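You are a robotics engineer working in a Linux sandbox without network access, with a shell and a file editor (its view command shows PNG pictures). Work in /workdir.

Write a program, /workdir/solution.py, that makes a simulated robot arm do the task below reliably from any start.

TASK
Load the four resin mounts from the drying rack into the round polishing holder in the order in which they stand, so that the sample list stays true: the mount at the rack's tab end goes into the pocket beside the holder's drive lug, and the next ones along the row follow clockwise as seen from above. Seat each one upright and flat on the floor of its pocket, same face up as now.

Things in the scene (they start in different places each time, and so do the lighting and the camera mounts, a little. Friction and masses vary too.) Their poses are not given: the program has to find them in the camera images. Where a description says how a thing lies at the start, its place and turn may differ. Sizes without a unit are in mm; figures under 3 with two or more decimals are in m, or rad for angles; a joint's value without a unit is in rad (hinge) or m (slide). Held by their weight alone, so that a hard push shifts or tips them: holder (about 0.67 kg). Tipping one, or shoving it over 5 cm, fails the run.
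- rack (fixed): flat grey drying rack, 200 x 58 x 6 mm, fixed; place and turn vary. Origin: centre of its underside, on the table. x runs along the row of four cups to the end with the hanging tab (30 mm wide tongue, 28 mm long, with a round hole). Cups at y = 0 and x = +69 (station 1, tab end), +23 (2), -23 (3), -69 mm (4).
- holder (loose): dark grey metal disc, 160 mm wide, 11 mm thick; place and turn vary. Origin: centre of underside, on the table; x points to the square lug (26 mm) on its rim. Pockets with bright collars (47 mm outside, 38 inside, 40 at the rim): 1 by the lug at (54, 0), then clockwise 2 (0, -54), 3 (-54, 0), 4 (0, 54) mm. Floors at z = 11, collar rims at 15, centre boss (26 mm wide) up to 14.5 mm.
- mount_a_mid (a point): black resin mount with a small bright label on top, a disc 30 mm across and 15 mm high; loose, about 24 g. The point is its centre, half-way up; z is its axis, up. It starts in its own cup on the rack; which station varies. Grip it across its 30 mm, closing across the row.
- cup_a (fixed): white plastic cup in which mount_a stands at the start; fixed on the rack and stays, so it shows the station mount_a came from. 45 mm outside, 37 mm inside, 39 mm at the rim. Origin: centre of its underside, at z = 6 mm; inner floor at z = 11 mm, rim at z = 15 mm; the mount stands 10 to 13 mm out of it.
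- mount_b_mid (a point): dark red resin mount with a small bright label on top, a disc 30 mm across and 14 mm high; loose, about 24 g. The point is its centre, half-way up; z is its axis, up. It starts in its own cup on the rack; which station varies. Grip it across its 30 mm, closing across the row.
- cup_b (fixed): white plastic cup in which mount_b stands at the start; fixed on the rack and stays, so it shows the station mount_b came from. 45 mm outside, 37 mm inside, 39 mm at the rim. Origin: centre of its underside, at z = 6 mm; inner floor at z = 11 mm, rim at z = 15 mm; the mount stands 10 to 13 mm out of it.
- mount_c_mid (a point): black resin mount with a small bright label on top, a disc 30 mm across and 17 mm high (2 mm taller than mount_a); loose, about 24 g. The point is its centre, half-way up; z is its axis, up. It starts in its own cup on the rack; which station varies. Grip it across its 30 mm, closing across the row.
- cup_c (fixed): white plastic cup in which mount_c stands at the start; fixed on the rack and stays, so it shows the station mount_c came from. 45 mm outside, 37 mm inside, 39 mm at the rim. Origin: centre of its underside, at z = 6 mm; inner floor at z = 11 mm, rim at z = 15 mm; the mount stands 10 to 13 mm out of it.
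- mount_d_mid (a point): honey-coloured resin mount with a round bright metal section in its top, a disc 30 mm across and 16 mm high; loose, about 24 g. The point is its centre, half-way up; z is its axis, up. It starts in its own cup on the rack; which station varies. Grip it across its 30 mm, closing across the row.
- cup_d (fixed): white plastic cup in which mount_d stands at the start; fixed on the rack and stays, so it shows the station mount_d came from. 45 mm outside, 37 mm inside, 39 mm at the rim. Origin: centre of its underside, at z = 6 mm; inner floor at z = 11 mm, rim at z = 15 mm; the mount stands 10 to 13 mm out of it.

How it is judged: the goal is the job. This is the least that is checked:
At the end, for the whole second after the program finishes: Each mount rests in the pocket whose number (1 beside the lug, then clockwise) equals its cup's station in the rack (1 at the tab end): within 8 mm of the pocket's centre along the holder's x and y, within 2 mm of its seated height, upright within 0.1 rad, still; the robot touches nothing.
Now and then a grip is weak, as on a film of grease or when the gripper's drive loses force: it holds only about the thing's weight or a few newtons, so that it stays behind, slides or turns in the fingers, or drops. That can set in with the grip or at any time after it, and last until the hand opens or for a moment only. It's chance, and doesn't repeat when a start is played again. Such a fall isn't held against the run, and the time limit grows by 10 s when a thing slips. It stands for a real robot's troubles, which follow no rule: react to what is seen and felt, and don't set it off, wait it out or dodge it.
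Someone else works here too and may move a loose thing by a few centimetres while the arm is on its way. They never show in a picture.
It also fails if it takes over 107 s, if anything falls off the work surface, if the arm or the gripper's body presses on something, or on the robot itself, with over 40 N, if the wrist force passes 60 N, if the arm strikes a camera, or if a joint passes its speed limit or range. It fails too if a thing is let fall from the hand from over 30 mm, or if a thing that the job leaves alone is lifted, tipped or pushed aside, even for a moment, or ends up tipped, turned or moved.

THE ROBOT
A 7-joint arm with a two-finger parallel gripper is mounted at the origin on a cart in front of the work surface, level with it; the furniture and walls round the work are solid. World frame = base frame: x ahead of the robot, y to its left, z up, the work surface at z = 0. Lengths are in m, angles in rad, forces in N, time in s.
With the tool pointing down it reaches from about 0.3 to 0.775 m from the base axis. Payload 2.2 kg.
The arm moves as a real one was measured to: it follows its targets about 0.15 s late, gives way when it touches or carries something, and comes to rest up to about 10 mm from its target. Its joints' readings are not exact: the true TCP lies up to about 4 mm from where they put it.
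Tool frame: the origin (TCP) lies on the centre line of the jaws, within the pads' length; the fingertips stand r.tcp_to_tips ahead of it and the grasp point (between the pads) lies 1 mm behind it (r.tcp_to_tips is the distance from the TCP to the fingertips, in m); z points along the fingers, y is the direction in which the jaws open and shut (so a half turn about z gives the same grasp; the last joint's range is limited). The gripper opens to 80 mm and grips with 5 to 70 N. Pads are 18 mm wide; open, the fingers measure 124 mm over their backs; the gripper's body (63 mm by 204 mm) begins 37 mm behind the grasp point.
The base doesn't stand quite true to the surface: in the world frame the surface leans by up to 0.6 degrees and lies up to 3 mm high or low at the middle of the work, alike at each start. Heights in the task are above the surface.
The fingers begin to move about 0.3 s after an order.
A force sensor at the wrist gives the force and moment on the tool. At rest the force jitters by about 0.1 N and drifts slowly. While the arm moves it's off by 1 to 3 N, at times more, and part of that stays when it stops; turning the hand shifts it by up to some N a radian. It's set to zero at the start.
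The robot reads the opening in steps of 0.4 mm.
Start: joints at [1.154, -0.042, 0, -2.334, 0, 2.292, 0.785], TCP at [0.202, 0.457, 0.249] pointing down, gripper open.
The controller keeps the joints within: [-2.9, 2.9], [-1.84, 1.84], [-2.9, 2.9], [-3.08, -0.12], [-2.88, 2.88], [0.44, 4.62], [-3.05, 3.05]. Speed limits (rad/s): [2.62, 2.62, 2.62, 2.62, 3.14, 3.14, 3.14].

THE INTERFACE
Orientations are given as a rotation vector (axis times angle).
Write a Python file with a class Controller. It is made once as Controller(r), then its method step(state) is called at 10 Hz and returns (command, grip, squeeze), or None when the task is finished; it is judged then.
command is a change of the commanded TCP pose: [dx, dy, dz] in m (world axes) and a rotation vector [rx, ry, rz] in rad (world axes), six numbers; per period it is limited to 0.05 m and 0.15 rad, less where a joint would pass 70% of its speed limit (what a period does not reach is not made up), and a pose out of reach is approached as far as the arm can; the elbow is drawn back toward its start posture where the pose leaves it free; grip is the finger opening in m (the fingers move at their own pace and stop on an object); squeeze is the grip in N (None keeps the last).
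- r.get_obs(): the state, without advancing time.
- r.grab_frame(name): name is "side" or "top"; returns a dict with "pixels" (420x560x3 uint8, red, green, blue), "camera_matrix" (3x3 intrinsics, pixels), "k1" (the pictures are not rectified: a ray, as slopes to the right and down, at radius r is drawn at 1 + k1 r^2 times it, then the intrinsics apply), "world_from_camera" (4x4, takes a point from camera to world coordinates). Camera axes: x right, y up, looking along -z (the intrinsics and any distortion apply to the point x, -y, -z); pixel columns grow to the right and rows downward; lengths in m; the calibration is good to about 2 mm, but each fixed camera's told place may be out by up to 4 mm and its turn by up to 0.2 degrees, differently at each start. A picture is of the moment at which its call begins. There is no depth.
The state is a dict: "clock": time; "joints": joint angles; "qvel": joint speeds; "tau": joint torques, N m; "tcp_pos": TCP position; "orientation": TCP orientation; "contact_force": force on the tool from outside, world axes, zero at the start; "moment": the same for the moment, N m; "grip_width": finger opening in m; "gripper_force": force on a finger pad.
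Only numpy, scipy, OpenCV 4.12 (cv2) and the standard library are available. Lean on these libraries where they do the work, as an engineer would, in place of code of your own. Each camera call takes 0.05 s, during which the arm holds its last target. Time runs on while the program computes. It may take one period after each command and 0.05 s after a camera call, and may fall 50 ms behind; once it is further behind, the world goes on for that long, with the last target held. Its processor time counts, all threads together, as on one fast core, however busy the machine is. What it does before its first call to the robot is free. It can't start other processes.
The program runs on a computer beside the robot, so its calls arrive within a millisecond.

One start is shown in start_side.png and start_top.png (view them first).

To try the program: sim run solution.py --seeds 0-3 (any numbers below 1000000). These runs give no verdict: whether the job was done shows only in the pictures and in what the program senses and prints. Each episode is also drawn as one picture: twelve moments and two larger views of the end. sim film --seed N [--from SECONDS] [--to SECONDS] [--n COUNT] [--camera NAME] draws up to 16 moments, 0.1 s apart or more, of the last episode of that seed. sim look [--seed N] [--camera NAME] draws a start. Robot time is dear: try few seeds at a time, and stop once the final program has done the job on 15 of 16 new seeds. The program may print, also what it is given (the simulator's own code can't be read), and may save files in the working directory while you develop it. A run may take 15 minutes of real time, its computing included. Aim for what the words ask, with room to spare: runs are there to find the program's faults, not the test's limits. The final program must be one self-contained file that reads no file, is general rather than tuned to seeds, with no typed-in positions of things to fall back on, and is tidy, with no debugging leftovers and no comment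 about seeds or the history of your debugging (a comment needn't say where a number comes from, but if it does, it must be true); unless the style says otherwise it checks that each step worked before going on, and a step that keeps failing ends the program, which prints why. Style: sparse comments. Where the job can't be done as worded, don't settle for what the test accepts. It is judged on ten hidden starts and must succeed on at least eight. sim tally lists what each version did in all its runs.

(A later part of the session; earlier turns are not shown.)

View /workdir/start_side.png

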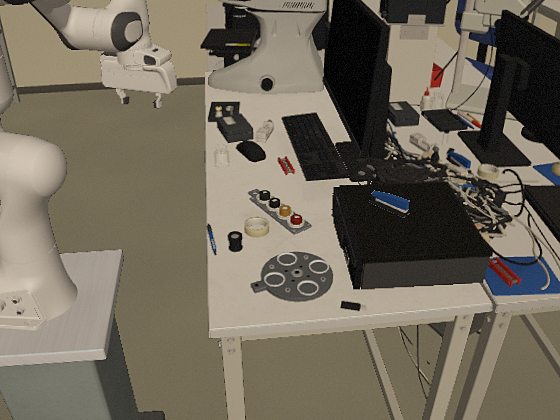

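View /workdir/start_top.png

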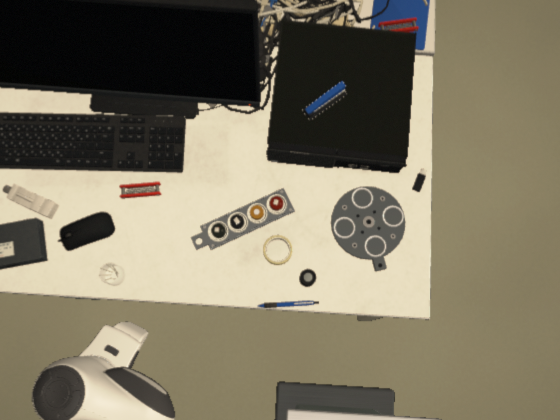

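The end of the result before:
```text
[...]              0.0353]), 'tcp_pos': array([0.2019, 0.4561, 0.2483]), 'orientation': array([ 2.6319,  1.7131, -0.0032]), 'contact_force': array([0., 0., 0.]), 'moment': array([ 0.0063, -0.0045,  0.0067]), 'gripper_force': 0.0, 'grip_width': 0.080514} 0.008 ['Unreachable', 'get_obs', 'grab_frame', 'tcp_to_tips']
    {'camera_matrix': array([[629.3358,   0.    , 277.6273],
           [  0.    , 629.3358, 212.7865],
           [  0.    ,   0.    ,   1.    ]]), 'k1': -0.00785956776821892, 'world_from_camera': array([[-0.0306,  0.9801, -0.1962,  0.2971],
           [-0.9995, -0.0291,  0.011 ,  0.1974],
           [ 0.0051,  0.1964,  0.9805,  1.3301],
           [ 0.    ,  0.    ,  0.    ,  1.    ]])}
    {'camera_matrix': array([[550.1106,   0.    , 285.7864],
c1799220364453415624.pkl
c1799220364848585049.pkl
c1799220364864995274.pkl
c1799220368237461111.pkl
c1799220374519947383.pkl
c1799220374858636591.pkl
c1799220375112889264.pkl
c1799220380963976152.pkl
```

```bash
cd /workdir; cat > rect.py <<'E'
import numpy as np,cv2,pickle,glob
def proj(f,P):
    T=f['world_from_camera'];c=(P-T[:3,3])@T[:3,:3]
    x=c[...,0]/-c[...,2];y=c[...,1]/c[...,2];d=1+f['k1']*(x*x+y*y);K=f['camera_matrix']
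    return np.stack([K[0,0]*x*d+K[0,2],K[1,1]*y*d+K[1,2]],-1)
def ortho(f,x0,x1,y0,y1,z,res):
    X,Y=np.meshgrid(np.arange(x1,x0,-res),np.arange(y1,y0,-res),indexing='ij')
    uv=proj(f,np.stack([X,Y,X*0+z],-1)).astype('f4')
    return cv2.remap(f['pixels'],uv[...,0],uv[...,1],cv2.INTER_CUBIC)
D=[pickle.load(open(p,'rb')) for p in sorted(glob.glob('data/c*.pkl'))]
if __name__=='__main__':
    ims=[np.hstack([ortho(D[i][n][0],.33,.75,-.2,.4,.015,.0007) for n in('top','side')]) for i in(0,1,6)]
    cv2.imwrite('m.png',np.vstack(ims)[...,::-1])
    for n in('top','side'):print(np.std(D[0][n][0]['pixels'].astype(float)-D[0][n][1]['pixels']))
E
python3 rect.py
```

View /workdir/m.png

```text
0.9939829401654114
4.148961189912391
```

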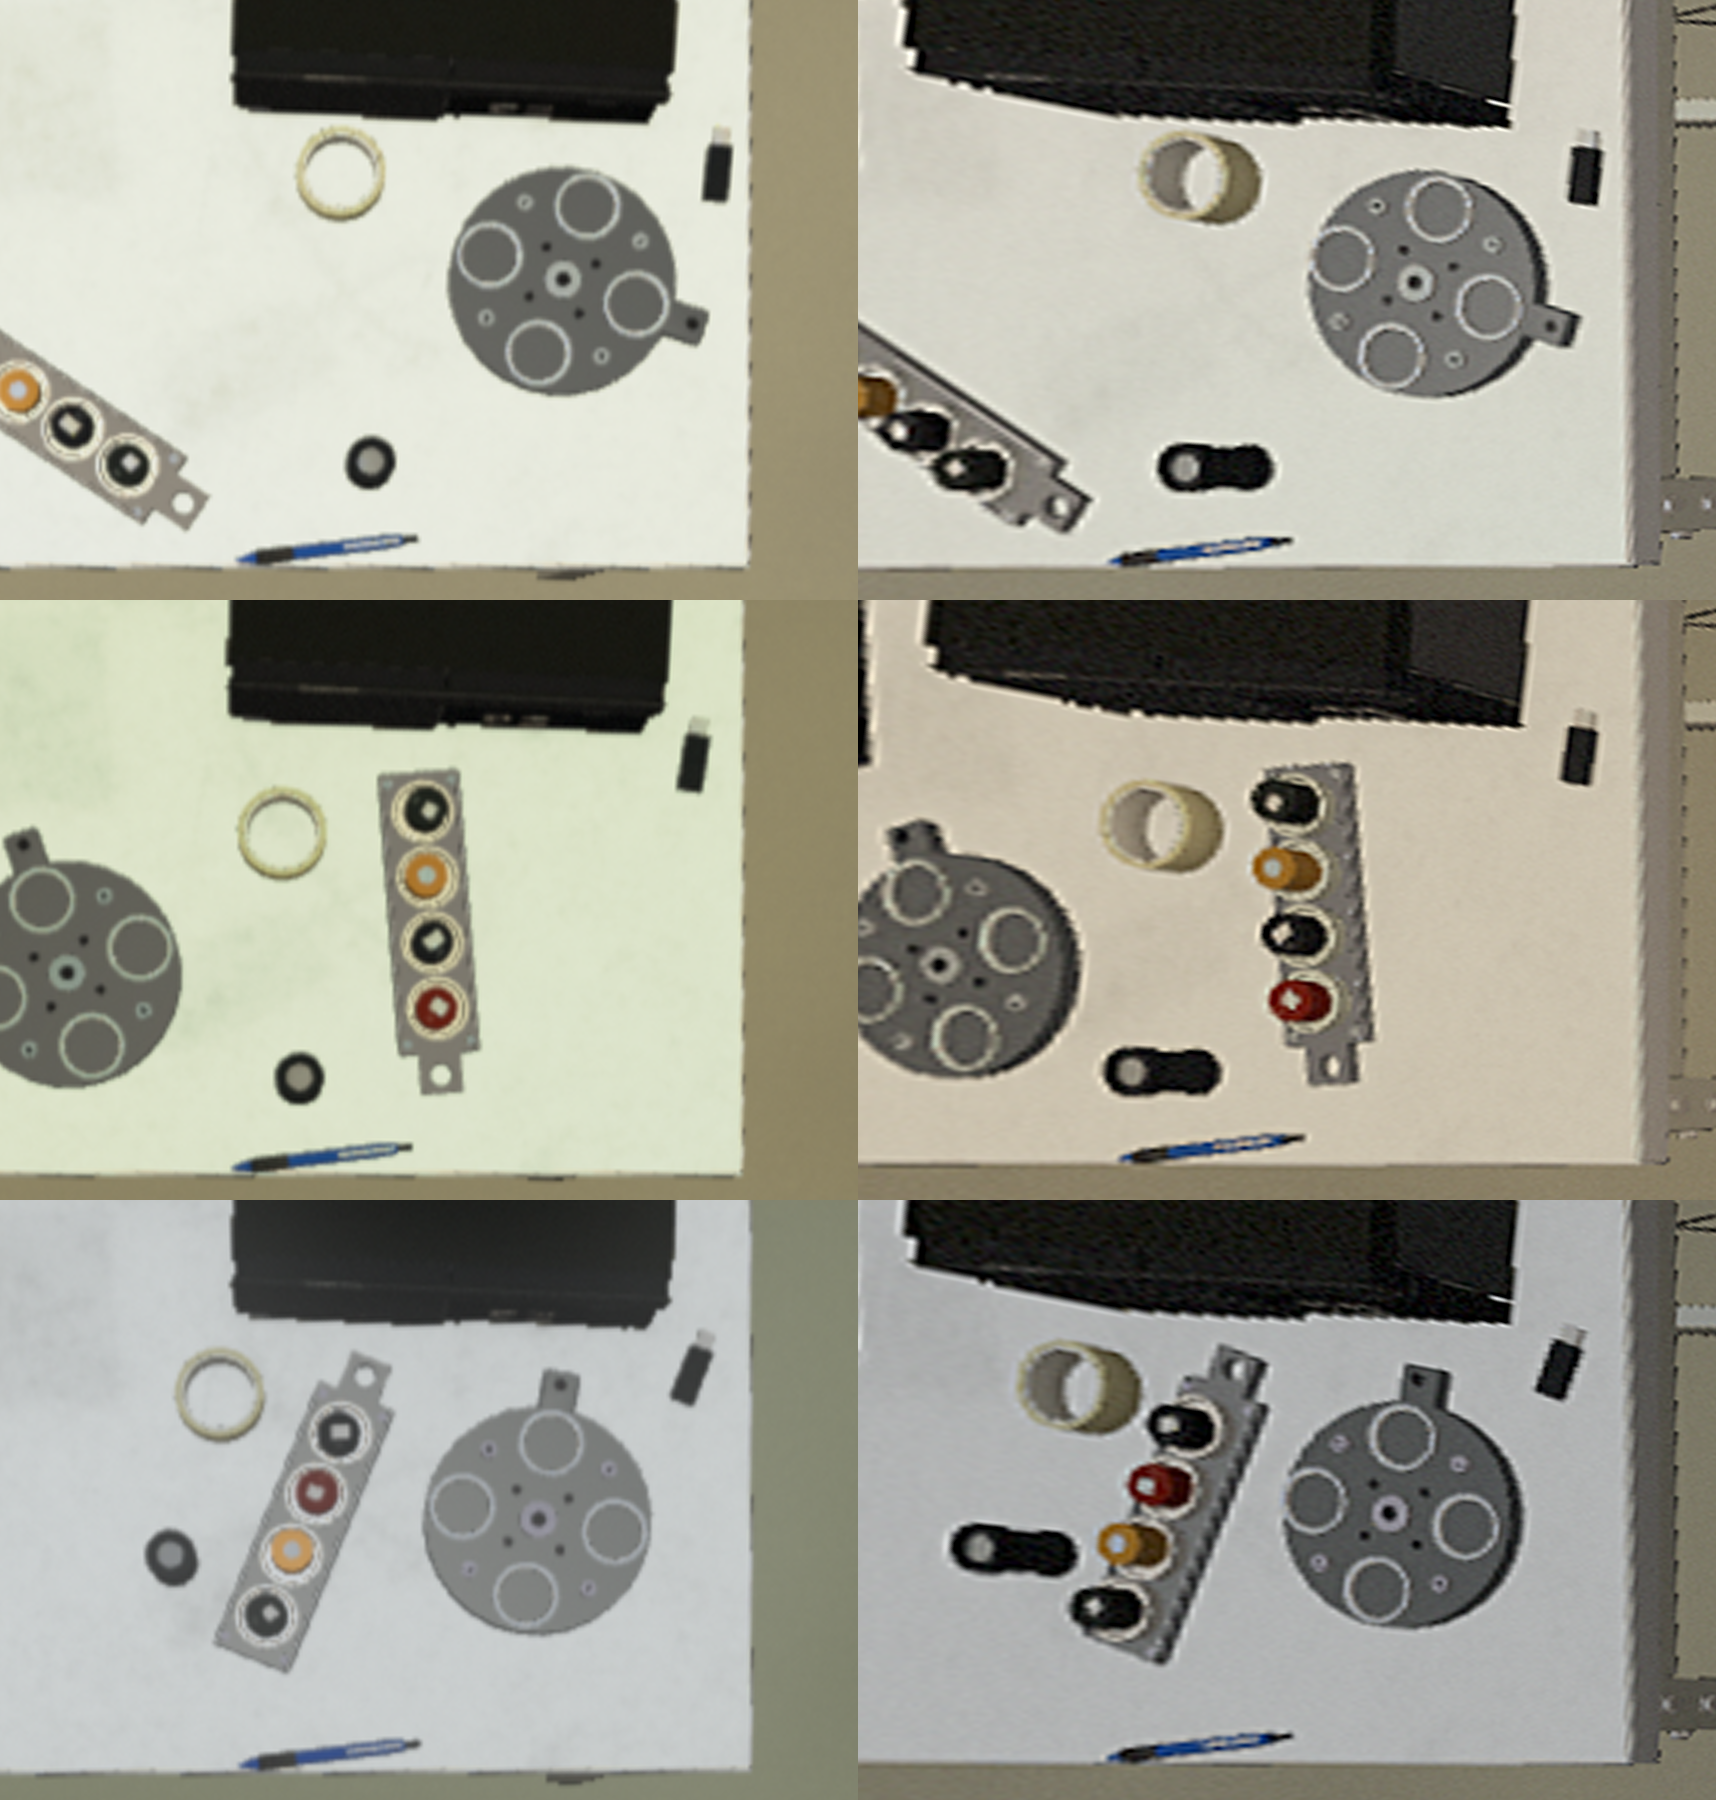

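```bash
cd /workdir; cat > ex1.py <<'E'
import numpy as np, pickle
from scipy.spatial.transform import Rotation as Rot
def down(yaw,tilt=0): return Rot.from_euler('z',yaw)*Rot.from_euler('y',-tilt)*Rot.from_euler('x',np.pi)
class Controller:
    def __init__(s,r):
        s.r=r;s.g=s.run();s.log=[];s.fr={};s.grip=.08;s.p=None
    def step(s,st):
        s.st=st
        if s.p is None: s.p=st['tcp_pos'].copy();s.R=Rot.from_rotvec(st['orientation'])
        s.log.append(dict(st,cmd=s.p.copy(),cR=s.R.as_rotvec()))
        try: p,R=next(s.g)
        except StopIteration:
            pickle.dump((s.log,s.fr),open('/workdir/ex1.pkl','wb'));return None
        c=np.r_[p-s.p,(R*s.R.inv()).as_rotvec()];s.p=np.array(p);s.R=R
        return c,s.grip,20
    def mv(s,p,R,T):
        p0,R0=s.p.copy(),s.R;w=(R*R0.inv()).as_rotvec();n=int(T*10)
        for i in range(1,n+1):
            u=i/n;u=u*u*(3-2*u)
            yield p0+u*(np.array(p)-p0),Rot.from_rotvec(u*w)*R0
    def w(s,n):
        for i in range(n): yield s.p,s.R
    def snap(s,k): s.fr[k]=({n:s.r.grab_frame(n) for n in('top','side')},s.st)
    def run(s):
        s.snap('0')
        yield from s.mv([.48,.15,.12],down(0,.85),2.5);yield from s.w(10);s.snap('t80')
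        s.grip=.0;yield from s.w(14);s.snap('t0')
        yield from s.mv([.48,.15,.12],Rot.from_euler('x',.8)*down(np.pi/2),2.5);yield from s.w(10);s.snap('y0')
        s.grip=.08;yield from s.w(14);s.snap('y80')
        yield from s.mv([.48,.15,.08],down(np.pi/2),1.5);yield from s.w(10);s.snap('v80')
        s.grip=.0;yield from s.w(14);s.snap('v0')
        for d in([.002,0,0],[.002,0,0],[.002,0,0],[-.002,0,0],[-.002,0,0],[-.002,0,0],[0,.002,0],[0,.002,0],[0,.002,0],[0,-.002,0],[0,-.002,0],[0,-.002,0]):
            yield s.p+d,s.R
            yield from s.w(6)
        yield from s.mv([.48,.15,.03],down(np.pi/2),1);yield from s.w(5)
        f0=s.st['contact_force'][2]
        for i in range(50):
            yield s.p-[0,0,.0015],s.R
            if s.st['contact_force'][2]-f0>8:break
        yield from s.w(6);s.snap('touch')
        yield from s.mv(s.p+[0,0,.015],s.R,1.5);yield from s.w(5)
E
sim run ex1.py --seeds 2; python3 -c "
import pickle,numpy as np,cv2
from scipy.spatial.transform import Rotation as Rot
from rect import proj
np.set_printoptions(precision=1,suppress=True,linewidth=200)
L,F=pickle.load(open('ex1.pkl','rb'))
for l in L: print('%.2f'%l['clock'],l['cmd']*1e3,(l['tcp_pos']-l['cmd'])*1e3,(Rot.from_rotvec(l['orientation'])*Rot.from_rotvec(l['cR']).inv()).as_rotvec()*1e3,l['contact_force'],'%.1f'%(l['grip_width']*1e3))
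rows=[]
for n in('top','side'):
  r=[]
  for k in('t80','t0','y80','y0','v80'):
    f,st=F[k];f=f[n];u,v=proj(f,st['tcp_pos']);a=cv2.getRectSubPix(f['pixels'],(90,90),(round(u),round(v)));a=cv2.resize(a,None,fx=4,fy=4,interpolation=cv2.INTER_CUBIC);cv2.circle(a,(180,180),2,(255,0,0),-1);r.append(a)
  rows.append(np.hstack(r))
cv2.imwrite('m.png',np.vstack(rows)[...,::-1])
"
```

View /workdir/m.png

```text
seed 2: ran (31.1 s)
  peaks (forces smoothed over 0.04 s; joint_speed as a share of its limit): {'wrist_N': 10.51, 'joint_speed': 0.69}
seed 2 drawn, picture: /workdir/pics/film_9_2.png
1 run
0.00 [201.9 456.1 248.3] [0. 0. 0.] [0. 0. 0.] [0. 0. 0.] 80.5
0.20 [203.2 454.7 247.7] [-1.3  1.4  0.6] [-2.3  3.5  5. ] [-0.2 -0.1 -0.3] 80.5
0.30 [207.  450.5 246. ] [-4.9  5.2  2.1] [-9.4 14.  19.1] [-0.4  0.2  0.2] 80.5
0.40 [213.  443.9 243.2] [-9.4  9.4  3.2] [-23.3  32.   37.5] [-0.9  0.4 -0.3] 80.5
0.50 [221.  435.1 239.5] [-12.3  13.8   3.3] [-36.9  52.1  53. ] [-0.4  0.1  0. ] 80.1
0.60 [230.8 424.3 235. ] [-13.4  18.    2.6] [-48.1  65.8  66.1] [-1.1  0.8 -0. ] 80.1
0.70 [242.3 411.7 229.7] [-14.2  21.1   2.2] [-57.7  75.6  77.4] [1.3 0.8 0.7] 80.1
0.80 [255.1 397.5 223.8] [-15.4  23.3   2.7] [-65.4  83.   87.2] [-0.7  0.1  2.2] 80.1
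0.90 [269.1 382.1 217.3] [-16.7  24.8   3.5] [-71.6  88.3  95.4] [ 0.9 -1.2  0.9] 80.1
1.00 [284.1 365.7 210.4] [-17.7  25.5   4.3] [-77.   91.9 101.9] [-0.1  0.9  1.7] 80.1
1.10 [299.8 348.4 203.1] [-18.4  25.7   4.8] [-81.7  93.9 106.7] [ 0.3 -0.4  0.9] 80.1
1.20 [316.1 330.5 195.6] [-19.1  25.5   5.2] [-86.2  94.1 110.1] [-1.8 -0.8 -0.2] 80.1
1.30 [332.6 312.2 188. ] [-19.7  24.7   6.6] [-90.1  91.5 112.1] [ 0.2 -2.3 -0.9] 80.1
1.40 [349.3 293.9 180.3] [-20.2  22.6  10. ] [-93.1  83.8 112.4] [ 1.5 -2.5 -2.2] 80.1
1.50 [365.9 275.6 172.7] [-23.1  22.2  14.1] [-97.1  79.4 118.2] [ 1.2 -2.1 -1.2] 80.1
1.60 [382.1 257.7 165.2] [-30.4  25.6  16.7] [-103.1   84.5  131.7] [-0.   0.5 -0.5] 80.1
1.70 [397.8 240.4 157.9] [-37.9  30.3  18.8] [-113.1   92.5  147.7] [-0.2 -1.2 -0.7] 80.1
1.80 [412.8 224.  151. ] [-42.9  35.1  20.8] [-123.9   96.8  161.2] [-0.9  0.  -0.2] 80.1
1.90 [426.8 208.6 144.5] [-46.   38.9  21.8] [-126.3  101.2  172.8] [-1.4 -0.5  2.4] 80.1
2.00 [439.6 194.4 138.6] [-46.7  38.8  21.1] [-121.8  107.2  175.5] [-2.7  1.2 -0.5] 80.1
2.10 [451.1 181.8 133.3] [-44.1  35.3  19.2] [-114.4  108.6  158.6] [ 1.  -1.5 -1. ] 80.1
2.20 [460.9 171.  128.8] [-45.5  37.6  16.7] [-114.5  120.7  160.8] [-0.1 -0.3 -0.9] 80.1
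2.30 [468.9 162.2 125.1] [-50.7  44.6  14. ] [-120.5  138.3  173.7] [ 0.4 -0.2 -0.2] 80.1
2.40 [474.9 155.6 122.3] [-54.4  49.2  11.9] [-127.7  149.   182.6] [-1.7  0.3  0.1] 80.1
2.50 [478.7 151.4 120.6] [-53.8  48.9  10.5] [-131.2  150.2  181.3] [-0.8 -0.2 -0.2] 80.1
2.60 [480. 150. 120.] [-50.2  44.5   9. ] [-126.   146.3  169. ] [-0.1 -0.4  0.1] 80.1
2.70 [480. 150. 120.] [-47.   40.2   7.6] [-114.7  144.5  156. ] [-0.7 -1.1 -0. ] 80.1
2.80 [480. 150. 120.] [-46.2  39.1   6.9] [-105.8  145.9  150.8] [-0.7 -0.5 -0.5] 80.1
2.90 [480. 150. 120.] [-46.4  40.4   7.1] [-102.9  145.3  151.8] [-1.2 -0.  -0.4] 80.1
3.00 [480. 150. 120.] [-46.6  42.    7.6] [-103.4  143.1  154.6] [-0.5 -0.4  0.2] 80.1
3.10 [480. 150. 120.] [-46.7  42.5   7.7] [-103.9  142.   155.3] [-0.7 -0.3 -0.3] 80.1
3.20 [480. 150. 120.] [-46.6  42.4   7.8] [-104.1  141.8  155.1] [-0.6 -0.5  0. ] 80.1
3.30 [480. 150. 120.] [-46.5  42.4   7.8] [-104.1  141.7  155. ] [-0.4 -0.5 -0.1] 80.1
3.40 [480. 150. 120.] [-46.5  42.4   7.8] [-104.1  141.7  155. ] [-0.7 -0.6 -0.1] 80.1
3.50 [480. 150. 120.] [-46.5  42.4   7.8] [-104.1  141.7  155. ] [-0.5 -0.5  0. ] 80.1
3.60 [480. 150. 120.] [-46.5  42.4   7.8] [-104.1  141.7  155. ] [-0.6 -0.4  0.1] 80.1
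3.80 [480. 150. 120.] [-46.5  42.4   7.8] [-104.1  141.7  155. ] [-0.4 -0.5  0.1] 80.1
3.90 [480. 150. 120.] [-46.5  42.4   7.8] [-104.1  141.7  155. ] [-0.5 -0.6 -0.1] 80.1
4.00 [480. 150. 120.] [-46.5  42.4   7.8] [-104.1  141.7  155. ] [-0.6 -0.4  0.1] 80.1
4.10 [480. 150. 120.] [-46.5  42.4   7.8] [-104.1  141.7  155. ] [-0.5 -0.7 -0.1] 73.7
4.20 [480. 150. 120.] [-46.5  42.4   7.8] [-104.1  141.7  155. ] [-0.7 -0.6 -0. ] 64.3
4.30 [480. 150. 120.] [-46.5  42.4   7.8] [-104.1  141.7  155. ] [-0.5 -0.8 -0.1] 54.4
4.40 [480. 150. 120.] [-46.6  42.4   7.8] [-104.1  141.7  155. ] [-0.6 -0.4 -0.2] 44.2
4.50 [480. 150. 120.] [-46.5  42.4   7.8] [-104.1  141.7  155. ] [-0.5 -0.3  0. ] 34.4
4.60 [480. 150. 120.] [-46.5  42.4   7.8] [-104.1  141.7  155. ] [-0.5 -0.6 -0. ] 24.2
4.70 [480. 150. 120.] [-46.5  42.4   7.8] [-104.1  141.7  155. ] [-0.7 -0.5  0.1] 14.4
4.80 [480. 150. 120.] [-46.6  42.4   7.8] [-104.1  141.7  155. ] [-0.6 -0.5  0.1] 4.5
4.90 [480. 150. 120.] [-46.5  42.4   7.8] [-104.1  141.7  155. ] [-0.8 -0.4 -0.1] 0.4
5.00 [480. 150. 120.] [-46.6  42.4   7.8] [-104.1  141.7  155. ] [-0.5 -0.3 -0. ] 0.4
5.10 [480. 150. 120.] [-46.5  42.4   7.8] [-104.1  141.7  155. ] [-0.4 -0.5  0. ] 0.4
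5.30 [480. 150. 120.] [-46.5  42.4   7.8] [-104.4  141.1  147.6] [-0.6 -0.4 -0.1] 0.4
5.40 [480. 150. 120.] [-46.5  42.2   7.8] [-106.5  138.7  128.4] [-0.7 -0.   0. ] 0.4
5.50 [480. 150. 120.] [-46.1  41.7   8. ] [-113.3  131.3  104.9] [-1.4 -0.4 -0.2] 0.4
5.60 [480. 150. 120.] [-45.5  40.7   8.5] [-124.   118.2   79. ] [-0.8  0.6  0.3] 0.4
5.70 [480. 150. 120.] [-45.   39.5   8.5] [-136.1  102.    53.4] [-0.2 -0.4  0.1] 0.4
5.80 [480. 150. 120.] [-45.1  39.2   8.5] [-144.8   89.5   33. ] [-0.3 -0.3 -0.2] 0.4
5.90 [480. 150. 120.] [-45.   38.7   8.7] [-152.    78.4   16. ] [-0.2 -1.1  0.1] 0.4
6.00 [480. 150. 120.] [-44.8  38.2   8.8] [-159.    67.3    1.5] [-0.7 -0.7 -0.3] 0.4
6.10 [480. 150. 120.] [-44.9  37.9   8.7] [-164.8   56.1  -12.6] [-0.8 -0.2 -0.2] 0.4
6.20 [480. 150. 120.] [-45.3  38.    8.7] [-166.5   46.4  -30.3] [ 0.   0.1 -0.5] 0.4
6.30 [480. 150. 120.] [-45.8  38.2   8.6] [-174.3   36.2  -44. ] [ 0.4 -0.5 -0.4] 0.4
6.40 [480. 150. 120.] [-45.8  37.8   8.6] [-185.5   25.9  -54.3] [-1.2 -0.8 -0.5] 0.4
6.50 [480. 150. 120.] [-45.1  37.1   8.5] [-194.5   15.8  -61.3] [-0.3 -0.9  0.1] 0.4
6.60 [480. 150. 120.] [-44.   36.9   8.8] [-197.4    4.1  -62.7] [-0.7 -1.8 -0.6] 0.4
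6.70 [480. 150. 120.] [-43.2  37.8   9.8] [-192.9  -11.5  -57.4] [ 0.5  0.5 -0.7] 0.4
6.80 [480. 150. 120.] [-42.6  37.2  10.3] [-186.6  -27.7  -50.1] [ 1.5  0.8 -0.1] 0.4
6.90 [480. 150. 120.] [-42.4  35.3  10.3] [-178.9  -41.4  -43. ] [-0.2 -0.7  0.8] 0.4
7.00 [480. 150. 120.] [-42.6  34.8   9.7] [-170.7  -52.1  -34.3] [ 1.  -0.5  0. ] 0.4
7.10 [480. 150. 120.] [-43.   36.    8.8] [-163.3  -61.4  -22.4] [0.2 0.  0.6] 0.4
7.20 [480. 150. 120.] [-43.4  37.6   8.1] [-157.6  -69.6   -7.6] [ 0.5 -0.6  0.1] 0.4
7.30 [480. 150. 120.] [-43.6  38.8   7.7] [-153.8  -77.1    9.5] [ 0.6 -0.2  0.7] 0.4
7.40 [480. 150. 120.] [-43.6  40.    7.3] [-149.3  -82.9   29. ] [-0.1 -0.1 -0.1] 0.4
7.50 [480. 150. 120.] [-43.5  40.9   6.5] [-144.4  -86.2   50.8] [ 0.6 -0.1  0. ] 0.4
7.60 [480. 150. 120.] [-43.6  41.7   5.2] [-139.3  -87.1   75. ] [ 0.5 -0.3  0.7] 0.4
7.70 [480. 150. 120.] [-43.5  42.6   3.7] [-134.3  -85.6  102. ] [ 0.2  0.4 -0.2] 0.4
7.80 [480. 150. 120.] [-43.4  43.7   2.1] [-129.5  -82.8  124. ] [-0.2  0.   0.4] 0.4
7.90 [480. 150. 120.] [-43.3  44.3   0.7] [-126.   -80.3  135.5] [-0.7 -0.2 -0.2] 0.4
8.00 [480. 150. 120.] [-42.9  44.4   0.4] [-124.6  -79.5  140.9] [ 0.2 -0.   0.2] 0.4
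8.10 [480. 150. 120.] [-41.7  44.1   0.9] [-124.8  -80.5  143.4] [ 0.5 -0.1  0.9] 0.4
8.20 [480. 150. 120.] [-40.5  44.    1.7] [-126.   -82.1  145.3] [ 0.3 -0.1  0.4] 0.4
8.30 [480. 150. 120.] [-39.8  44.1   2. ] [-127.6  -82.9  147.1] [0.  0.3 0.2] 0.4
8.40 [480. 150. 120.] [-39.7  44.2   2. ] [-129.2  -82.8  148.5] [ 0.2  0.2 -0. ] 0.4
8.50 [480. 150. 120.] [-39.8  44.1   1.9] [-130.5  -82.5  149.5] [ 0.3  0.  -0.2] 0.4
8.60 [480. 150. 120.] [-39.8  43.9   1.8] [-131.6  -82.3  150.1] [ 0.2 -0.1 -0.2] 0.4
8.70 [480. 150. 120.] [-39.8  43.6   1.8] [-132.5  -82.2  150.4] [ 0.2 -0.1  0. ] 0.4
8.90 [480. 150. 120.] [-39.8  43.6   1.9] [-135.6  -82.8  151.5] [ 0.2  0.3 -0.2] 0.4
9.00 [480. 150. 120.] [-39.7  43.6   2.1] [-136.1  -83.   151.4] [ 0.   0.2 -0.1] 0.4
9.10 [480. 150. 120.] [-39.7  43.2   2.2] [-136.1  -82.8  151.2] [ 0.1  0.  -0.1] 0.4
9.20 [480. 150. 120.] [-39.7  42.9   2.1] [-136.2  -82.4  151.1] [ 0.1  0.2 -0.2] 6.8
9.30 [480. 150. 120.] [-39.8  43.    1.9] [-136.5  -82.1  151.5] [ 0.2 -0.1 -0.2] 16.3
9.40 [480. 150. 120.] [-39.8  43.1   1.9] [-137.   -81.8  151.9] [0.1 0.2 0.1] 26.1
9.50 [480. 150. 120.] [-39.8  43.1   2. ] [-137.5  -81.8  152.2] [ 0.3  0.1 -0.2] 36.3
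9.60 [480. 150. 120.] [-39.8  43.1   2. ] [-138.1  -81.8  152.4] [ 0.2 -0.2 -0.1] 46.1
9.70 [480. 150. 120.] [-39.8  43.    2.1] [-138.6  -81.8  152.5] [0.1 0.  0.1] 55.9
9.80 [480. 150. 120.] [-39.8  42.9   2.1] [-139.   -81.7  152.6] [ 0.3 -0.1  0.1] 66.2
9.90 [480. 150. 120.] [-39.8  42.8   2.1] [-139.4  -81.7  152.8] [-0.   0.2  0.1] 76.0
10.00 [480. 150. 120.] [-39.9  42.8   2.1] [-139.7  -81.6  152.8] [-0.   0.2  0.1] 79.4
10.10 [480. 150. 120.] [-39.9  42.8   2.2] [-140.1  -81.7  152.9] [-0.1  0.2 -0.2] 79.8
10.20 [480. 150. 120.] [-39.9  42.7   2.2] [-140.5  -81.8  152.9] [-0.1 -0.1  0.2] 80.1
10.40 [480.  150.  119.5] [-39.9  42.7   2.8] [-131.6  -81.1  153.6] [-0.2  0.2 -0.1] 80.1
10.50 [480.  150.  118.1] [-40.   42.5   3.8] [-106.5  -79.2  155.8] [-0.   0.1  0.1] 80.1
10.60 [480.  150.  115.8] [-40.3  42.4   5.3] [-69.8 -76.9 161.2] [-0.1 -0.  -0. ] 80.1
10.70 [480. 150. 113.] [-41.2  43.5   7.4] [-25.5 -70.6 166.7] [ 1.1  1.  -0. ] 80.1
10.80 [480.  150.  109.6] [-44.2  44.6   8.8] [ 12.1 -54.6 172. ] [-0.4 -0.5  0.5] 80.1
10.90 [480.  150.  105.9] [-46.5  45.2   9.2] [ 33.9 -37.7 177. ] [-0.1 -0.2  1.2] 80.1
11.00 [480. 150. 102.] [-47.7  45.8  10.1] [ 46.4 -21.8 180.7] [ 0.1  0.1 -0.1] 80.1
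11.10 [480. 150.  98.] [-48.4  46.3  11.6] [ 52.4  -7.9 182.5] [-1.1  0.2 -0.1] 80.1
11.20 [480.  150.   94.1] [-49.   46.8  14.9] [ 54.4   1.3 181.6] [0.3 0.5 1. ] 80.1
11.30 [480.  150.   90.4] [-49.5  47.2  18. ] [ 53.6   8.8 179.2] [-0.6  0.3  0.9] 80.1
11.40 [480. 150.  87.] [-49.1  47.3  18.3] [ 47.   14.5 175.8] [ 0.1 -0.6  1.2] 80.1
11.50 [480.  150.   84.2] [-47.6  47.4  15.8] [ 33.3  14.9 172.5] [-0.6  0.5 -0.3] 80.1
11.60 [480.  150.   81.9] [-46.2  47.8  12.5] [ 14.4  15.  171. ] [-0.2  0.1 -0.4] 80.1
11.70 [480.  150.   80.5] [-45.7  48.2  10.3] [ -9.4  20.1 170.7] [ 0.   1.1 -0.3] 80.1
11.80 [480. 150.  80.] [-45.   48.3   8.7] [-40.1  24.2 170.9] [-0.7  0.6  0.5] 80.1
11.90 [480. 150.  80.] [-44.2  47.7   7.5] [-69.3  26.6 172.7] [-0.2  0.4  0.5] 80.1
12.00 [480. 150.  80.] [-43.4  45.9   7.3] [-89.1  28.5 176.1] [0.1 0.3 0.5] 80.1
12.10 [480. 150.  80.] [-42.7  43.6   8. ] [-101.2   29.6  177.1] [ 0.2  0.5 -0.4] 80.1
12.20 [480. 150.  80.] [-42.3  42.3   9. ] [-106.7   29.7  173.6] [ 0.2 -0.1  0.2] 80.1
12.30 [480. 150.  80.] [-42.   42.2   9.6] [-108.3   29.1  167.6] [0.2 0.2 0.2] 80.1
12.40 [480. 150.  80.] [-41.9  42.5   9.7] [-109.5   28.6  161.9] [0.1 0.4 0.3] 80.1
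12.50 [480. 150.  80.] [-41.9  42.7   9.5] [-111.    28.6  158.9] [ 0.1 -0.2 -0.2] 80.1
12.60 [480. 150.  80.] [-41.8  42.8   9.3] [-112.2   28.9  157.8] [-0.1  0.  -0.3] 80.1
12.70 [480. 150.  80.] [-41.6  42.8   9.2] [-112.9   29.1  157.4] [ 0.2 -0.2  0.4] 80.1
12.80 [480. 150.  80.] [-41.4  42.8   9.2] [-113.3   29.3  157.3] [ 0.3  0.5 -0. ] 80.1
13.00 [480. 150.  80.] [-41.1  42.8   9.2] [-114.5   29.6  157.7] [ 0.3 -0.  -0.1] 80.1
13.10 [480. 150.  80.] [-41.   42.9   9.2] [-114.6   29.7  157.8] [0.1 0.4 0.2] 80.1
13.20 [480. 150.  80.] [-40.9  43.    9.3] [-114.4   29.7  157.9] [ 0.1  0.3 -0.1] 80.1
13.30 [480. 150.  80.] [-40.7  43.    9.4] [-114.4   29.8  158. ] [-0.2  0.4  0.2] 73.7
13.40 [480. 150.  80.] [-40.5  43.1   9.3] [-114.6   30.   158.1] [0.1 0.1 0.3] 64.3
13.50 [480. 150.  80.] [-40.5  43.1   9.3] [-114.9   30.2  158.3] [0.1 0.1 0.1] 54.4
13.60 [480. 150.  80.] [-40.4  43.2   9.2] [-115.2   30.3  158.4] [-0.3 -0.   0.1] 44.2
13.70 [480. 150.  80.] [-40.3  43.2   9.2] [-115.5   30.4  158.6] [-0.1  0.1 -0.1] 34.4
13.80 [480. 150.  80.] [-40.2  43.2   9.2] [-115.8   30.5  158.7] [-0.1  0.1 -0. ] 24.2
13.90 [480. 150.  80.] [-40.1  43.3   9.2] [-116.    30.6  158.9] [ 0.3  0.3 -0. ] 14.4
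14.00 [480. 150.  80.] [-40.   43.3   9.2] [-116.2   30.7  159. ] [ 0.1 -0.  -0.2] 4.5
14.10 [480. 150.  80.] [-39.9  43.3   9.2] [-116.4   30.8  159.1] [0.3 0.1 0.1] 0.4
14.20 [480. 150.  80.] [-39.9  43.4   9.2] [-116.6   30.9  159.2] [ 0.   0.1 -0.1] 0.4
14.30 [480. 150.  80.] [-39.8  43.4   9.2] [-116.7   31.   159.3] [0.4 0.4 0. ] 0.4
14.50 [482. 150.  80.] [-41.7  43.4   9.2] [-117.3   31.   159.5] [-0.   0.  -0.1] 0.4
14.60 [482. 150.  80.] [-41.4  43.2   9.1] [-117.    30.6  158.9] [0.  0.5 0.1] 0.4
14.70 [482. 150.  80.] [-41.   42.8   9.2] [-116.5   30.4  158.1] [0.2 0.3 0.2] 0.4
14.80 [482. 150.  80.] [-40.8  42.6   9.3] [-115.7   30.6  157.6] [-0.   0.2 -0.2] 0.4
14.90 [482. 150.  80.] [-40.8  42.6   9.2] [-115.3   30.9  157.5] [0.1 0.4 0.1] 0.4
15.00 [482. 150.  80.] [-40.8  42.8   9.2] [-115.3   31.   157.6] [ 0.1  0.5 -0. ] 0.4
15.10 [482. 150.  80.] [-40.8  42.9   9.2] [-115.5   31.   157.7] [-0.3  0.6  0.1] 0.4
15.20 [484. 150.  80.] [-42.8  42.9   9.2] [-115.8   30.9  157.9] [ 0.   0.6 -0.1] 0.4
15.30 [484. 150.  80.] [-42.5  42.7   9.2] [-115.6   30.3  157.2] [-0.1  0.5  0. ] 0.4
15.40 [484. 150.  80.] [-42.1  42.3   9.2] [-115.3   30.1  156.5] [-0.   0.4  0.3] 0.4
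15.50 [484. 150.  80.] [-41.9  42.1   9.2] [-114.8   30.3  156.1] [-0.   0.6  0.3] 0.4
15.60 [484. 150.  80.] [-42.   42.1   9.2] [-114.4   30.6  155.9] [-0.2  0.3  0.1] 0.4
15.70 [484. 150.  80.] [-42.   42.2   9.1] [-114.2   30.7  155.9] [0.1 0.4 0.2] 0.4
15.80 [484. 150.  80.] [-42.   42.2   9.1] [-114.2   30.8  156. ] [0.1 0.5 0.3] 0.4
15.90 [486. 150.  80.] [-43.9  42.3   9.2] [-114.3   30.7  156. ] [0.1 0.6 0. ] 0.4
16.00 [486. 150.  80.] [-43.4  42.3   9.3] [-114.3   29.7  155.7] [-0.2  0.1 -0.1] 0.4
16.10 [486. 150.  80.] [-42.6  42.2   9.5] [-114.8   28.9  155.7] [-0.1  0.5  0.2] 0.4
16.20 [486. 150.  80.] [-42.4  42.2   9.4] [-115.1   29.2  155.8] [-0.1  0.4  0.2] 0.4
16.30 [486. 150.  80.] [-42.4  42.2   9.2] [-115.2   29.6  155.8] [0.1 0.3 0.3] 0.4
16.40 [486. 150.  80.] [-42.4  42.2   9.1] [-115.2   30.   155.8] [ 0.2  0.4 -0.1] 0.4
16.50 [486. 150.  80.] [-42.4  42.1   9.1] [-115.1   30.2  155.7] [ 0.3  0.1 -0. ] 0.4
16.60 [484. 150.  80.] [-40.3  42.1   9.2] [-114.8   30.3  155.7] [0.  0.2 0.1] 0.4
16.70 [484. 150.  80.] [-40.5  42.3   9.2] [-114.7   30.9  156.2] [-0.1  0.4  0.2] 0.4
16.80 [484. 150.  80.] [-40.8  42.8   9.2] [-114.8   31.1  157.3] [-0.2  0.1  0.1] 0.4
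16.90 [484. 150.  80.] [-41.   43.    9.1] [-115.3   31.1  158.1] [-0.   0.1  0.3] 0.4
17.00 [484. 150.  80.] [-41.   42.9   9.1] [-115.8   31.1  158.2] [ 0.2 -0.1 -0.1] 0.4
17.10 [484. 150.  80.] [-40.9  42.8   9.1] [-116.1   31.1  157.9] [ 0.1  0.4 -0.1] 0.4
17.20 [484. 150.  80.] [-40.9  42.7   9.2] [-116.1   31.2  157.7] [ 0.1  0.2 -0.1] 0.4
17.30 [482. 150.  80.] [-38.9  42.7   9.2] [-116.    31.2  157.7] [-0.1  0.3 -0.1] 0.4
17.40 [482. 150.  80.] [-39.1  43.    9.2] [-116.    31.7  158.4] [-0.1  0.4 -0.1] 0.4
17.50 [482. 150.  80.] [-39.4  43.6   9.1] [-116.3   31.8  159.7] [ 0.3  0.2 -0.4] 0.4
17.60 [482. 150.  80.] [-39.6  43.8   9.1] [-116.9   31.6  160.6] [0.3 0.2 0.1] 0.4
17.70 [482. 150.  80.] [-39.5  43.7   9.1] [-117.5   31.5  160.6] [ 0.1  0.1 -0.5] 0.4
17.80 [482. 150.  80.] [-39.5  43.6   9.1] [-117.7   31.5  160.4] [0.2 0.  0. ] 0.4
17.90 [482. 150.  80.] [-39.5  43.5   9.2] [-117.9   31.6  160.2] [-0.2  0.3 -0. ] 0.4
18.00 [480. 150.  80.] [-37.5  43.5   9.2] [-117.9   31.7  160.2] [ 0.2  0.1 -0. ] 0.4
18.10 [480. 150.  80.] [-38.1  43.4   9. ] [-118.4   32.7  160.2] [ 0.2  0.6 -0.2] 0.4
18.20 [480. 150.  80.] [-39.2  43.5   8.7] [-119.3   34.2  160.5] [0.  0.1 0.1] 0.4
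18.30 [480. 150.  80.] [-39.6  43.6   8.7] [-119.9   34.4  160.9] [0.  0.5 0.3] 0.4
18.40 [480. 150.  80.] [-39.5  43.6   8.8] [-120.2   34.   160.9] [0.2 0.5 0. ] 0.4
18.50 [480. 150.  80.] [-39.5  43.5   8.9] [-120.3   33.8  160.5] [-0.   0.8 -0.1] 0.4
18.60 [480. 150.  80.] [-39.4  43.4   9. ] [-120.2   33.7  160.3] [ 0.2  0.5 -0.2] 0.4
18.70 [480. 152.  80.] [-39.4  41.4   8.9] [-120.    33.7  160.3] [0.1 0.  0.2] 0.4
18.80 [480. 152.  80.] [-39.5  42.1   8.9] [-118.9   33.3  160.2] [0.4 0.4 0.3] 0.4
18.90 [480. 152.  80.] [-39.8  43.    8.9] [-118.2   33.   161.4] [ 0.2  0.5 -0.2] 0.4
19.00 [480. 152.  80.] [-40.   43.5   8.9] [-118.3   32.9  162.4] [-0.1  0.4 -0.2] 0.4
19.10 [480. 152.  80.] [-40.   43.4   9. ] [-118.3   32.7  162.4] [0.  0.3 0. ] 0.4
19.20 [480. 152.  80.] [-39.8  43.3   9. ] [-118.5   32.5  162.2] [-0.2  0.3  0.2] 0.4
19.30 [480. 152.  80.] [-39.8  43.3   9.1] [-118.5   32.4  162.1] [0.2 0.4 0.1] 0.4
19.40 [480. 154.  80.] [-39.8  41.3   9.1] [-118.5   32.4  162.1] [0.1 0.3 0.1] 0.4
19.50 [480. 154.  80.] [-40.   41.9   9.1] [-117.3   32.4  161.8] [ 0.3  0.2 -0.2] 0.4
19.60 [480. 154.  80.] [-40.3  42.7   9. ] [-116.7   32.2  162.9] [-0.1  0.3 -0.1] 0.4
19.70 [480. 154.  80.] [-40.4  43.1   9.1] [-116.7   32.1  163.8] [-0.   0.3 -0.1] 0.4
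19.80 [480. 154.  80.] [-40.4  43.2   9.1] [-116.7   32.1  163.8] [-0.1  0.3  0.2] 0.4
19.90 [480. 154.  80.] [-40.4  43.1   9.1] [-116.8   32.   163.7] [-0.2  0.3 -0.1] 0.4
20.00 [480. 154.  80.] [-40.4  43.1   9.1] [-116.8   32.   163.7] [ 0.1  0.4 -0.1] 0.4
20.10 [480. 156.  80.] [-40.4  41.1   9.1] [-116.8   32.   163.7] [ 0.   0.3 -0.2] 0.4
20.20 [480. 156.  80.] [-40.5  41.6   9.1] [-115.7   32.1  163.4] [0.2 0.6 0. ] 0.4
20.30 [480. 156.  80.] [-40.8  42.4   9.1] [-115.    32.   164.4] [-0.1  0.2 -0. ] 0.4
20.40 [480. 156.  80.] [-41.   42.8   9.1] [-115.    31.9  165.2] [0.2 0.5 0.1] 0.4
20.50 [480. 156.  80.] [-41.   42.8   9.1] [-115.    31.9  165.3] [ 0.   0.3 -0.1] 0.4
20.60 [480. 156.  80.] [-41.   42.8   9.1] [-115.1   31.9  165.2] [ 0.   0.2 -0.1] 0.4
20.70 [480. 156.  80.] [-41.   42.8   9.1] [-115.1   31.9  165.3] [ 0.   0.3 -0. ] 0.4
20.80 [480. 154.  80.] [-41.   44.8   9.1] [-115.1   31.9  165.2] [0.  0.1 0.1] 0.4
20.90 [480. 154.  80.] [-40.7  44.4   9.2] [-115.8   31.4  164.6] [-0.3 -0.3  0.2] 0.4
21.00 [480. 154.  80.] [-40.4  43.8   9.3] [-116.9   30.9  163.9] [0.2 0.3 0.2] 0.4
21.10 [480. 154.  80.] [-40.3  43.6   9.3] [-117.2   30.7  163.7] [ 0.3  0.6 -0. ] 0.4
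21.20 [480. 154.  80.] [-40.3  43.6   9.3] [-117.3   30.8  163.7] [-0.1  0.3 -0.1] 0.4
21.30 [480. 154.  80.] [-40.3  43.6   9.3] [-117.3   30.8  163.6] [-0.2  0.6 -0. ] 0.4
21.40 [480. 154.  80.] [-40.3  43.6   9.3] [-117.3   30.8  163.7] [ 0.1  0.3 -0.1] 0.4
21.50 [480. 152.  80.] [-40.3  45.6   9.3] [-117.3   30.8  163.6] [ 0.2  0.6 -0. ] 0.4
21.60 [480. 152.  80.] [-40.2  45.2   9.3] [-118.    30.5  163.1] [-0.3  0.3  0.1] 0.4
21.70 [480. 152.  80.] [-40.   44.5   9.4] [-119.    30.4  161.9] [-0.   0.   0.5] 0.4
21.80 [480. 152.  80.] [-40.   44.3   9.4] [-119.3   30.4  161.6] [-0.   0.2  0. ] 0.4
21.90 [480. 152.  80.] [-40.   44.3   9.4] [-119.3   30.4  161.6] [ 0.   0.3 -0.1] 0.4
22.00 [480. 152.  80.] [-40.   44.3   9.4] [-119.3   30.4  161.6] [0.1 0.3 0.3] 0.4
22.10 [480. 152.  80.] [-40.   44.3   9.4] [-119.3   30.4  161.6] [0.  0.3 0. ] 0.4
22.20 [480. 150.  80.] [-40.   46.3   9.4] [-119.3   30.4  161.6] [-0.1  0.3  0.1] 0.4
22.30 [480. 150.  80.] [-40.1  45.7   9.4] [-119.9   30.8  160.7] [0.3 0.4 0.1] 0.4
22.40 [480. 150.  80.] [-40.3  44.7   9.4] [-120.9   31.4  160. ] [-0.  -0.1  0.3] 0.4
22.50 [480. 150.  80.] [-40.3  44.3   9.4] [-121.2   31.6  159.7] [-0.2 -0.  -0. ] 0.4
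22.60 [480. 150.  80.] [-40.3  44.3   9.4] [-121.2   31.6  159.7] [-0.   0.1 -0.1] 0.4
22.70 [480. 150.  80.] [-40.3  44.3   9.4] [-121.2   31.6  159.7] [-0.   0.1  0.2] 0.4
22.80 [480. 150.  80.] [-40.4  44.3   9.4] [-121.2   31.6  159.7] [-0.1 -0.1  0. ] 0.4
22.90 [480.  150.   78.6] [-40.4  44.3  10.8] [-121.2   31.6  159.8] [-0.1  0.1  0.1] 0.4
23.00 [480.  150.   74.8] [-40.4  44.2  14.4] [-121.6   31.9  159.9] [-0.4 -0.   0.3] 0.4
23.10 [480.  150.   69.2] [-40.7  43.8  18.8] [-123.5   33.3  159.9] [0.  0.2 0.4] 0.4
23.20 [480.  150.   62.4] [-41.4  43.3  22.5] [-125.6   36.   159.2] [0.6 0.4 0.5] 0.4
23.30 [480. 150.  55.] [-42.8  43.1  24.6] [-128.4   41.2  158.6] [-0.1  0.3  0.4] 0.4
23.40 [480.  150.   47.6] [-44.7  43.1  24.8] [-131.7   46.6  158.5] [0.2 1.4 0.3] 0.4
23.50 [480.  150.   40.8] [-46.   42.9  23.4] [-134.8   48.7  158.3] [-0.2  0.1  0.8] 0.4
23.60 [480.  150.   35.2] [-46.8  42.3  21.3] [-136.5   50.   157.6] [0.6 0.2 0.6] 0.4
23.70 [480.  150.   31.4] [-47.3  41.6  18.7] [-136.5   50.9  156.5] [0.5 0.2 0.4] 0.4
23.80 [480. 150.  30.] [-47.4  41.1  15.7] [-135.7   51.6  155.6] [0.4 0.  0.7] 0.4
23.90 [480. 150.  30.] [-47.3  41.1  13.3] [-134.6   52.3  155.3] [-0.3  0.2  0.2] 0.4
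24.00 [480. 150.  30.] [-47.   41.3  12.8] [-134.    51.9  155.4] [-0.   0.1 -0.1] 0.4
24.10 [480. 150.  30.] [-46.7  41.7  13. ] [-133.4   51.1  155.9] [0.3 0.1 0. ] 0.4
24.20 [480. 150.  30.] [-46.5  41.8  13. ] [-133.    50.7  156.2] [-0.1  0.1  0.5] 0.4
24.30 [480. 150.  30.] [-46.5  42.   13. ] [-132.6   50.6  156.3] [0.1 0.4 0.3] 0.4
24.40 [480.  150.   28.5] [-46.5  42.1  14.5] [-132.2   50.5  156.4] [0.  0.1 0.2] 0.4
24.50 [480. 150.  27.] [-46.5  42.3  15.8] [-131.5   50.4  156.4] [ 0.1 -0.   0.4] 0.4
24.60 [480.  150.   25.5] [-46.5  42.2  16.4] [-131.4   50.4  156.2] [0.1 0.2 0.3] 0.4
24.70 [480. 150.  24.] [-46.6  41.9  16.5] [-132.2   50.3  155.9] [ 0.1 -0.3 -0.4] 0.4
24.80 [480.  150.   22.5] [-46.8  41.7  16.2] [-132.9   50.5  155.7] [ 0.1  0.6 -0.3] 0.4
24.90 [480. 150.  21.] [-46.9  41.6  16.1] [-133.3   50.7  155.6] [0.  0.7 0.1] 0.4
25.00 [480.  150.   19.5] [-46.9  41.7  16.1] [-133.4   50.6  155.6] [0.1 1.1 0.1] 0.4
25.10 [480. 150.  18.] [-46.9  41.7  16.2] [-133.5   50.5  155.6] [ 0.3 -0.   0.1] 0.4
25.20 [480.  150.   16.5] [-46.8  41.7  16.2] [-133.5   50.4  155.6] [ 0.2  0.5 -0.3] 0.4
25.30 [480. 150.  15.] [-46.8  41.7  16.3] [-133.4   50.4  155.5] [-0.   0.5 -0.5] 0.4
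25.40 [480.  150.   13.5] [-46.8  41.7  16.3] [-133.4   50.4  155.5] [ 0.1  0.5 -0. ] 0.4
25.50 [480. 150.  12.] [-46.8  41.6  16.3] [-133.5   50.5  155.6] [-0.6  0.3  0.4] 0.4
25.60 [480.  150.   10.5] [-46.8  41.6  16.3] [-133.6   50.4  155.6] [-0.1 -0.   0.4] 0.4
25.70 [480. 150.   9.] [-46.8  41.7  16.3] [-133.6   50.4  155.6] [-0.4  0.3  0.6] 0.4
25.80 [480.  150.    7.5] [-46.8  41.7  16.3] [-133.7   50.4  155.6] [-0.2  0.3  0.3] 0.4
25.90 [480. 150.   6.] [-46.8  41.7  16.3] [-133.7   50.4  155.6] [ 0.2 -0.1 -0. ] 0.4
26.00 [480.  150.    4.5] [-46.8  41.6  16.3] [-133.8   50.4  155.6] [0.3 0.2 0.1] 0.4
26.10 [480. 150.   3.] [-46.8  41.7  16.4] [-133.8   50.4  155.6] [-0.1 -0.   0.5] 0.4
26.20 [480.  150.    1.5] [-46.8  41.6  16.4] [-133.9   50.4  155.6] [-0.   0.2 -0.1] 0.4
26.30 [480. 150.  -0.] [-46.7  41.7  16.4] [-133.9   50.4  155.6] [-0.3  0.2  0.1] 0.4
26.40 [480.  150.   -1.5] [-46.7  41.6  16.4] [-134.    50.4  155.6] [-0.2  0.4 -0. ] 0.4
26.50 [480. 150.  -3.] [-46.7  41.6  16.4] [-134.    50.4  155.6] [-0.1  0.5 -0. ] 0.4
26.60 [480.  150.   -4.5] [-46.7  41.6  16.4] [-134.1   50.4  155.6] [-0.1  0.3 -0.1] 0.4
26.70 [480. 150.  -6.] [-46.7  41.6  16.6] [-134.1   50.4  155.6] [-0.5  0.2  5.5] 0.4
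26.80 [480.  150.   -7.5] [-46.6  41.7  18.1] [-134.1   50.3  156. ] [-2.4 -0.2  5.2] 0.4
26.90 [480. 150.  -9.] [-46.6  41.7  19.6] [-134.    50.3  156.3] [-2.2 -0.5  5.6] 0.4
27.00 [480.  150.  -10.5] [-46.6  41.7  21. ] [-133.9   50.5  156.4] [-2.1 -0.5  6.4] 0.4
27.10 [480. 150. -12.] [-46.6  41.7  22.4] [-133.5   50.5  156.5] [-2.2 -0.3  8.4] 0.4
27.20 [480. 150. -12.] [-46.6  41.6  22.4] [-133.1   50.7  156.6] [-3.2 -0.7  9.7] 0.4
27.30 [480. 150. -12.] [-46.5  41.7  22.4] [-133.1   50.6  156.9] [-2.9 -0.7 10. ] 0.4
27.40 [480. 150. -12.] [-46.5  41.7  22.4] [-133.1   50.6  157. ] [-3.1 -0.9 10.1] 0.4
27.50 [480. 150. -12.] [-46.5  41.7  22.4] [-133.    50.6  157.1] [-3.  -0.9  9.8] 0.4
27.60 [480. 150. -12.] [-46.5  41.6  22.4] [-133.    50.6  157.2] [-3.1 -1.  10. ] 0.4
27.70 [480. 150. -12.] [-46.5  41.7  22.4] [-133.    50.6  157.3] [-3.3 -1.3 10.1] 0.4
27.90 [480.  150.  -11.8] [-46.5  41.7  22.2] [-133.    50.6  157.4] [-3.2 -1.2  9.9] 0.4
28.00 [480.  150.  -11.3] [-46.5  41.7  21.7] [-133.    50.6  157.5] [-3.1 -0.9 10. ] 0.4
28.10 [480.  150.  -10.4] [-46.5  41.7  20.8] [-133.    50.6  157.5] [-3.3 -1.1 10.3] 0.4
28.20 [480.  150.   -9.4] [-46.5  41.7  19.8] [-132.9   50.6  157.5] [-3.2 -1.1 10.1] 0.4
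28.30 [480.  150.   -8.1] [-46.5  41.7  18.5] [-133.    50.6  157.5] [-3.3 -0.9 10.1] 0.4
28.40 [480.  150.   -6.7] [-46.5  41.7  17.1] [-133.    50.6  157.5] [-3.2 -0.8  9.7] 0.4
28.50 [480.  150.   -5.2] [-46.5  41.7  15.6] [-133.    50.6  157.5] [-3.3 -0.9 10.2] 0.4
28.60 [480.  150.   -3.8] [-46.5  41.6  14.1] [-133.    50.6  157.5] [-3.7 -0.6  9.5] 0.4
28.70 [480.  150.   -2.3] [-46.5  41.6  12.7] [-133.    50.5  157.4] [-4.1 -0.6  9. ] 0.4
28.80 [480.  150.   -0.9] [-46.5  41.6  11.3] [-133.1   50.6  157.3] [-3.8 -0.2  7.8] 0.4
28.90 [480.  150.    0.4] [-46.5  41.6  10.2] [-133.    50.7  157.3] [-3.9  0.   6.6] 0.4
29.00 [480.  150.    1.4] [-46.4  41.6   9.1] [-133.    50.8  157.3] [-3.6 -0.   5.4] 0.4
29.10 [480.  150.    2.3] [-46.4  41.6   8.3] [-133.    50.8  157.3] [-3.3  0.3  4.6] 0.4
29.20 [480.  150.    2.8] [-46.4  41.6   7.8] [-133.    50.9  157.2] [-3.5  0.3  4.1] 0.4
29.30 [480. 150.   3.] [-46.4  41.6   7.7] [-132.9   50.9  157.2] [-3.5  0.1  3.5] 0.4
29.40 [480. 150.   3.] [-46.4  41.6   7.7] [-132.9   50.9  157.2] [-3.4  0.5  3.4] 0.4
29.50 [480. 150.   3.] [-46.4  41.6   7.7] [-132.9   50.9  157.2] [-3.3  0.5  3.4] 0.4
29.60 [480. 150.   3.] [-46.4  41.6   7.7] [-132.9   50.9  157.2] [-3.7  0.2  3.6] 0.4
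29.70 [480. 150.   3.] [-46.4  41.6   7.7] [-132.9   50.9  157.2] [-3.2  0.4  3.2] 0.4
29.80 [480. 150.   3.] [-46.4  41.6   7.7] [-133.    50.9  157.2] [-3.4  0.4  3.3] 0.4
```

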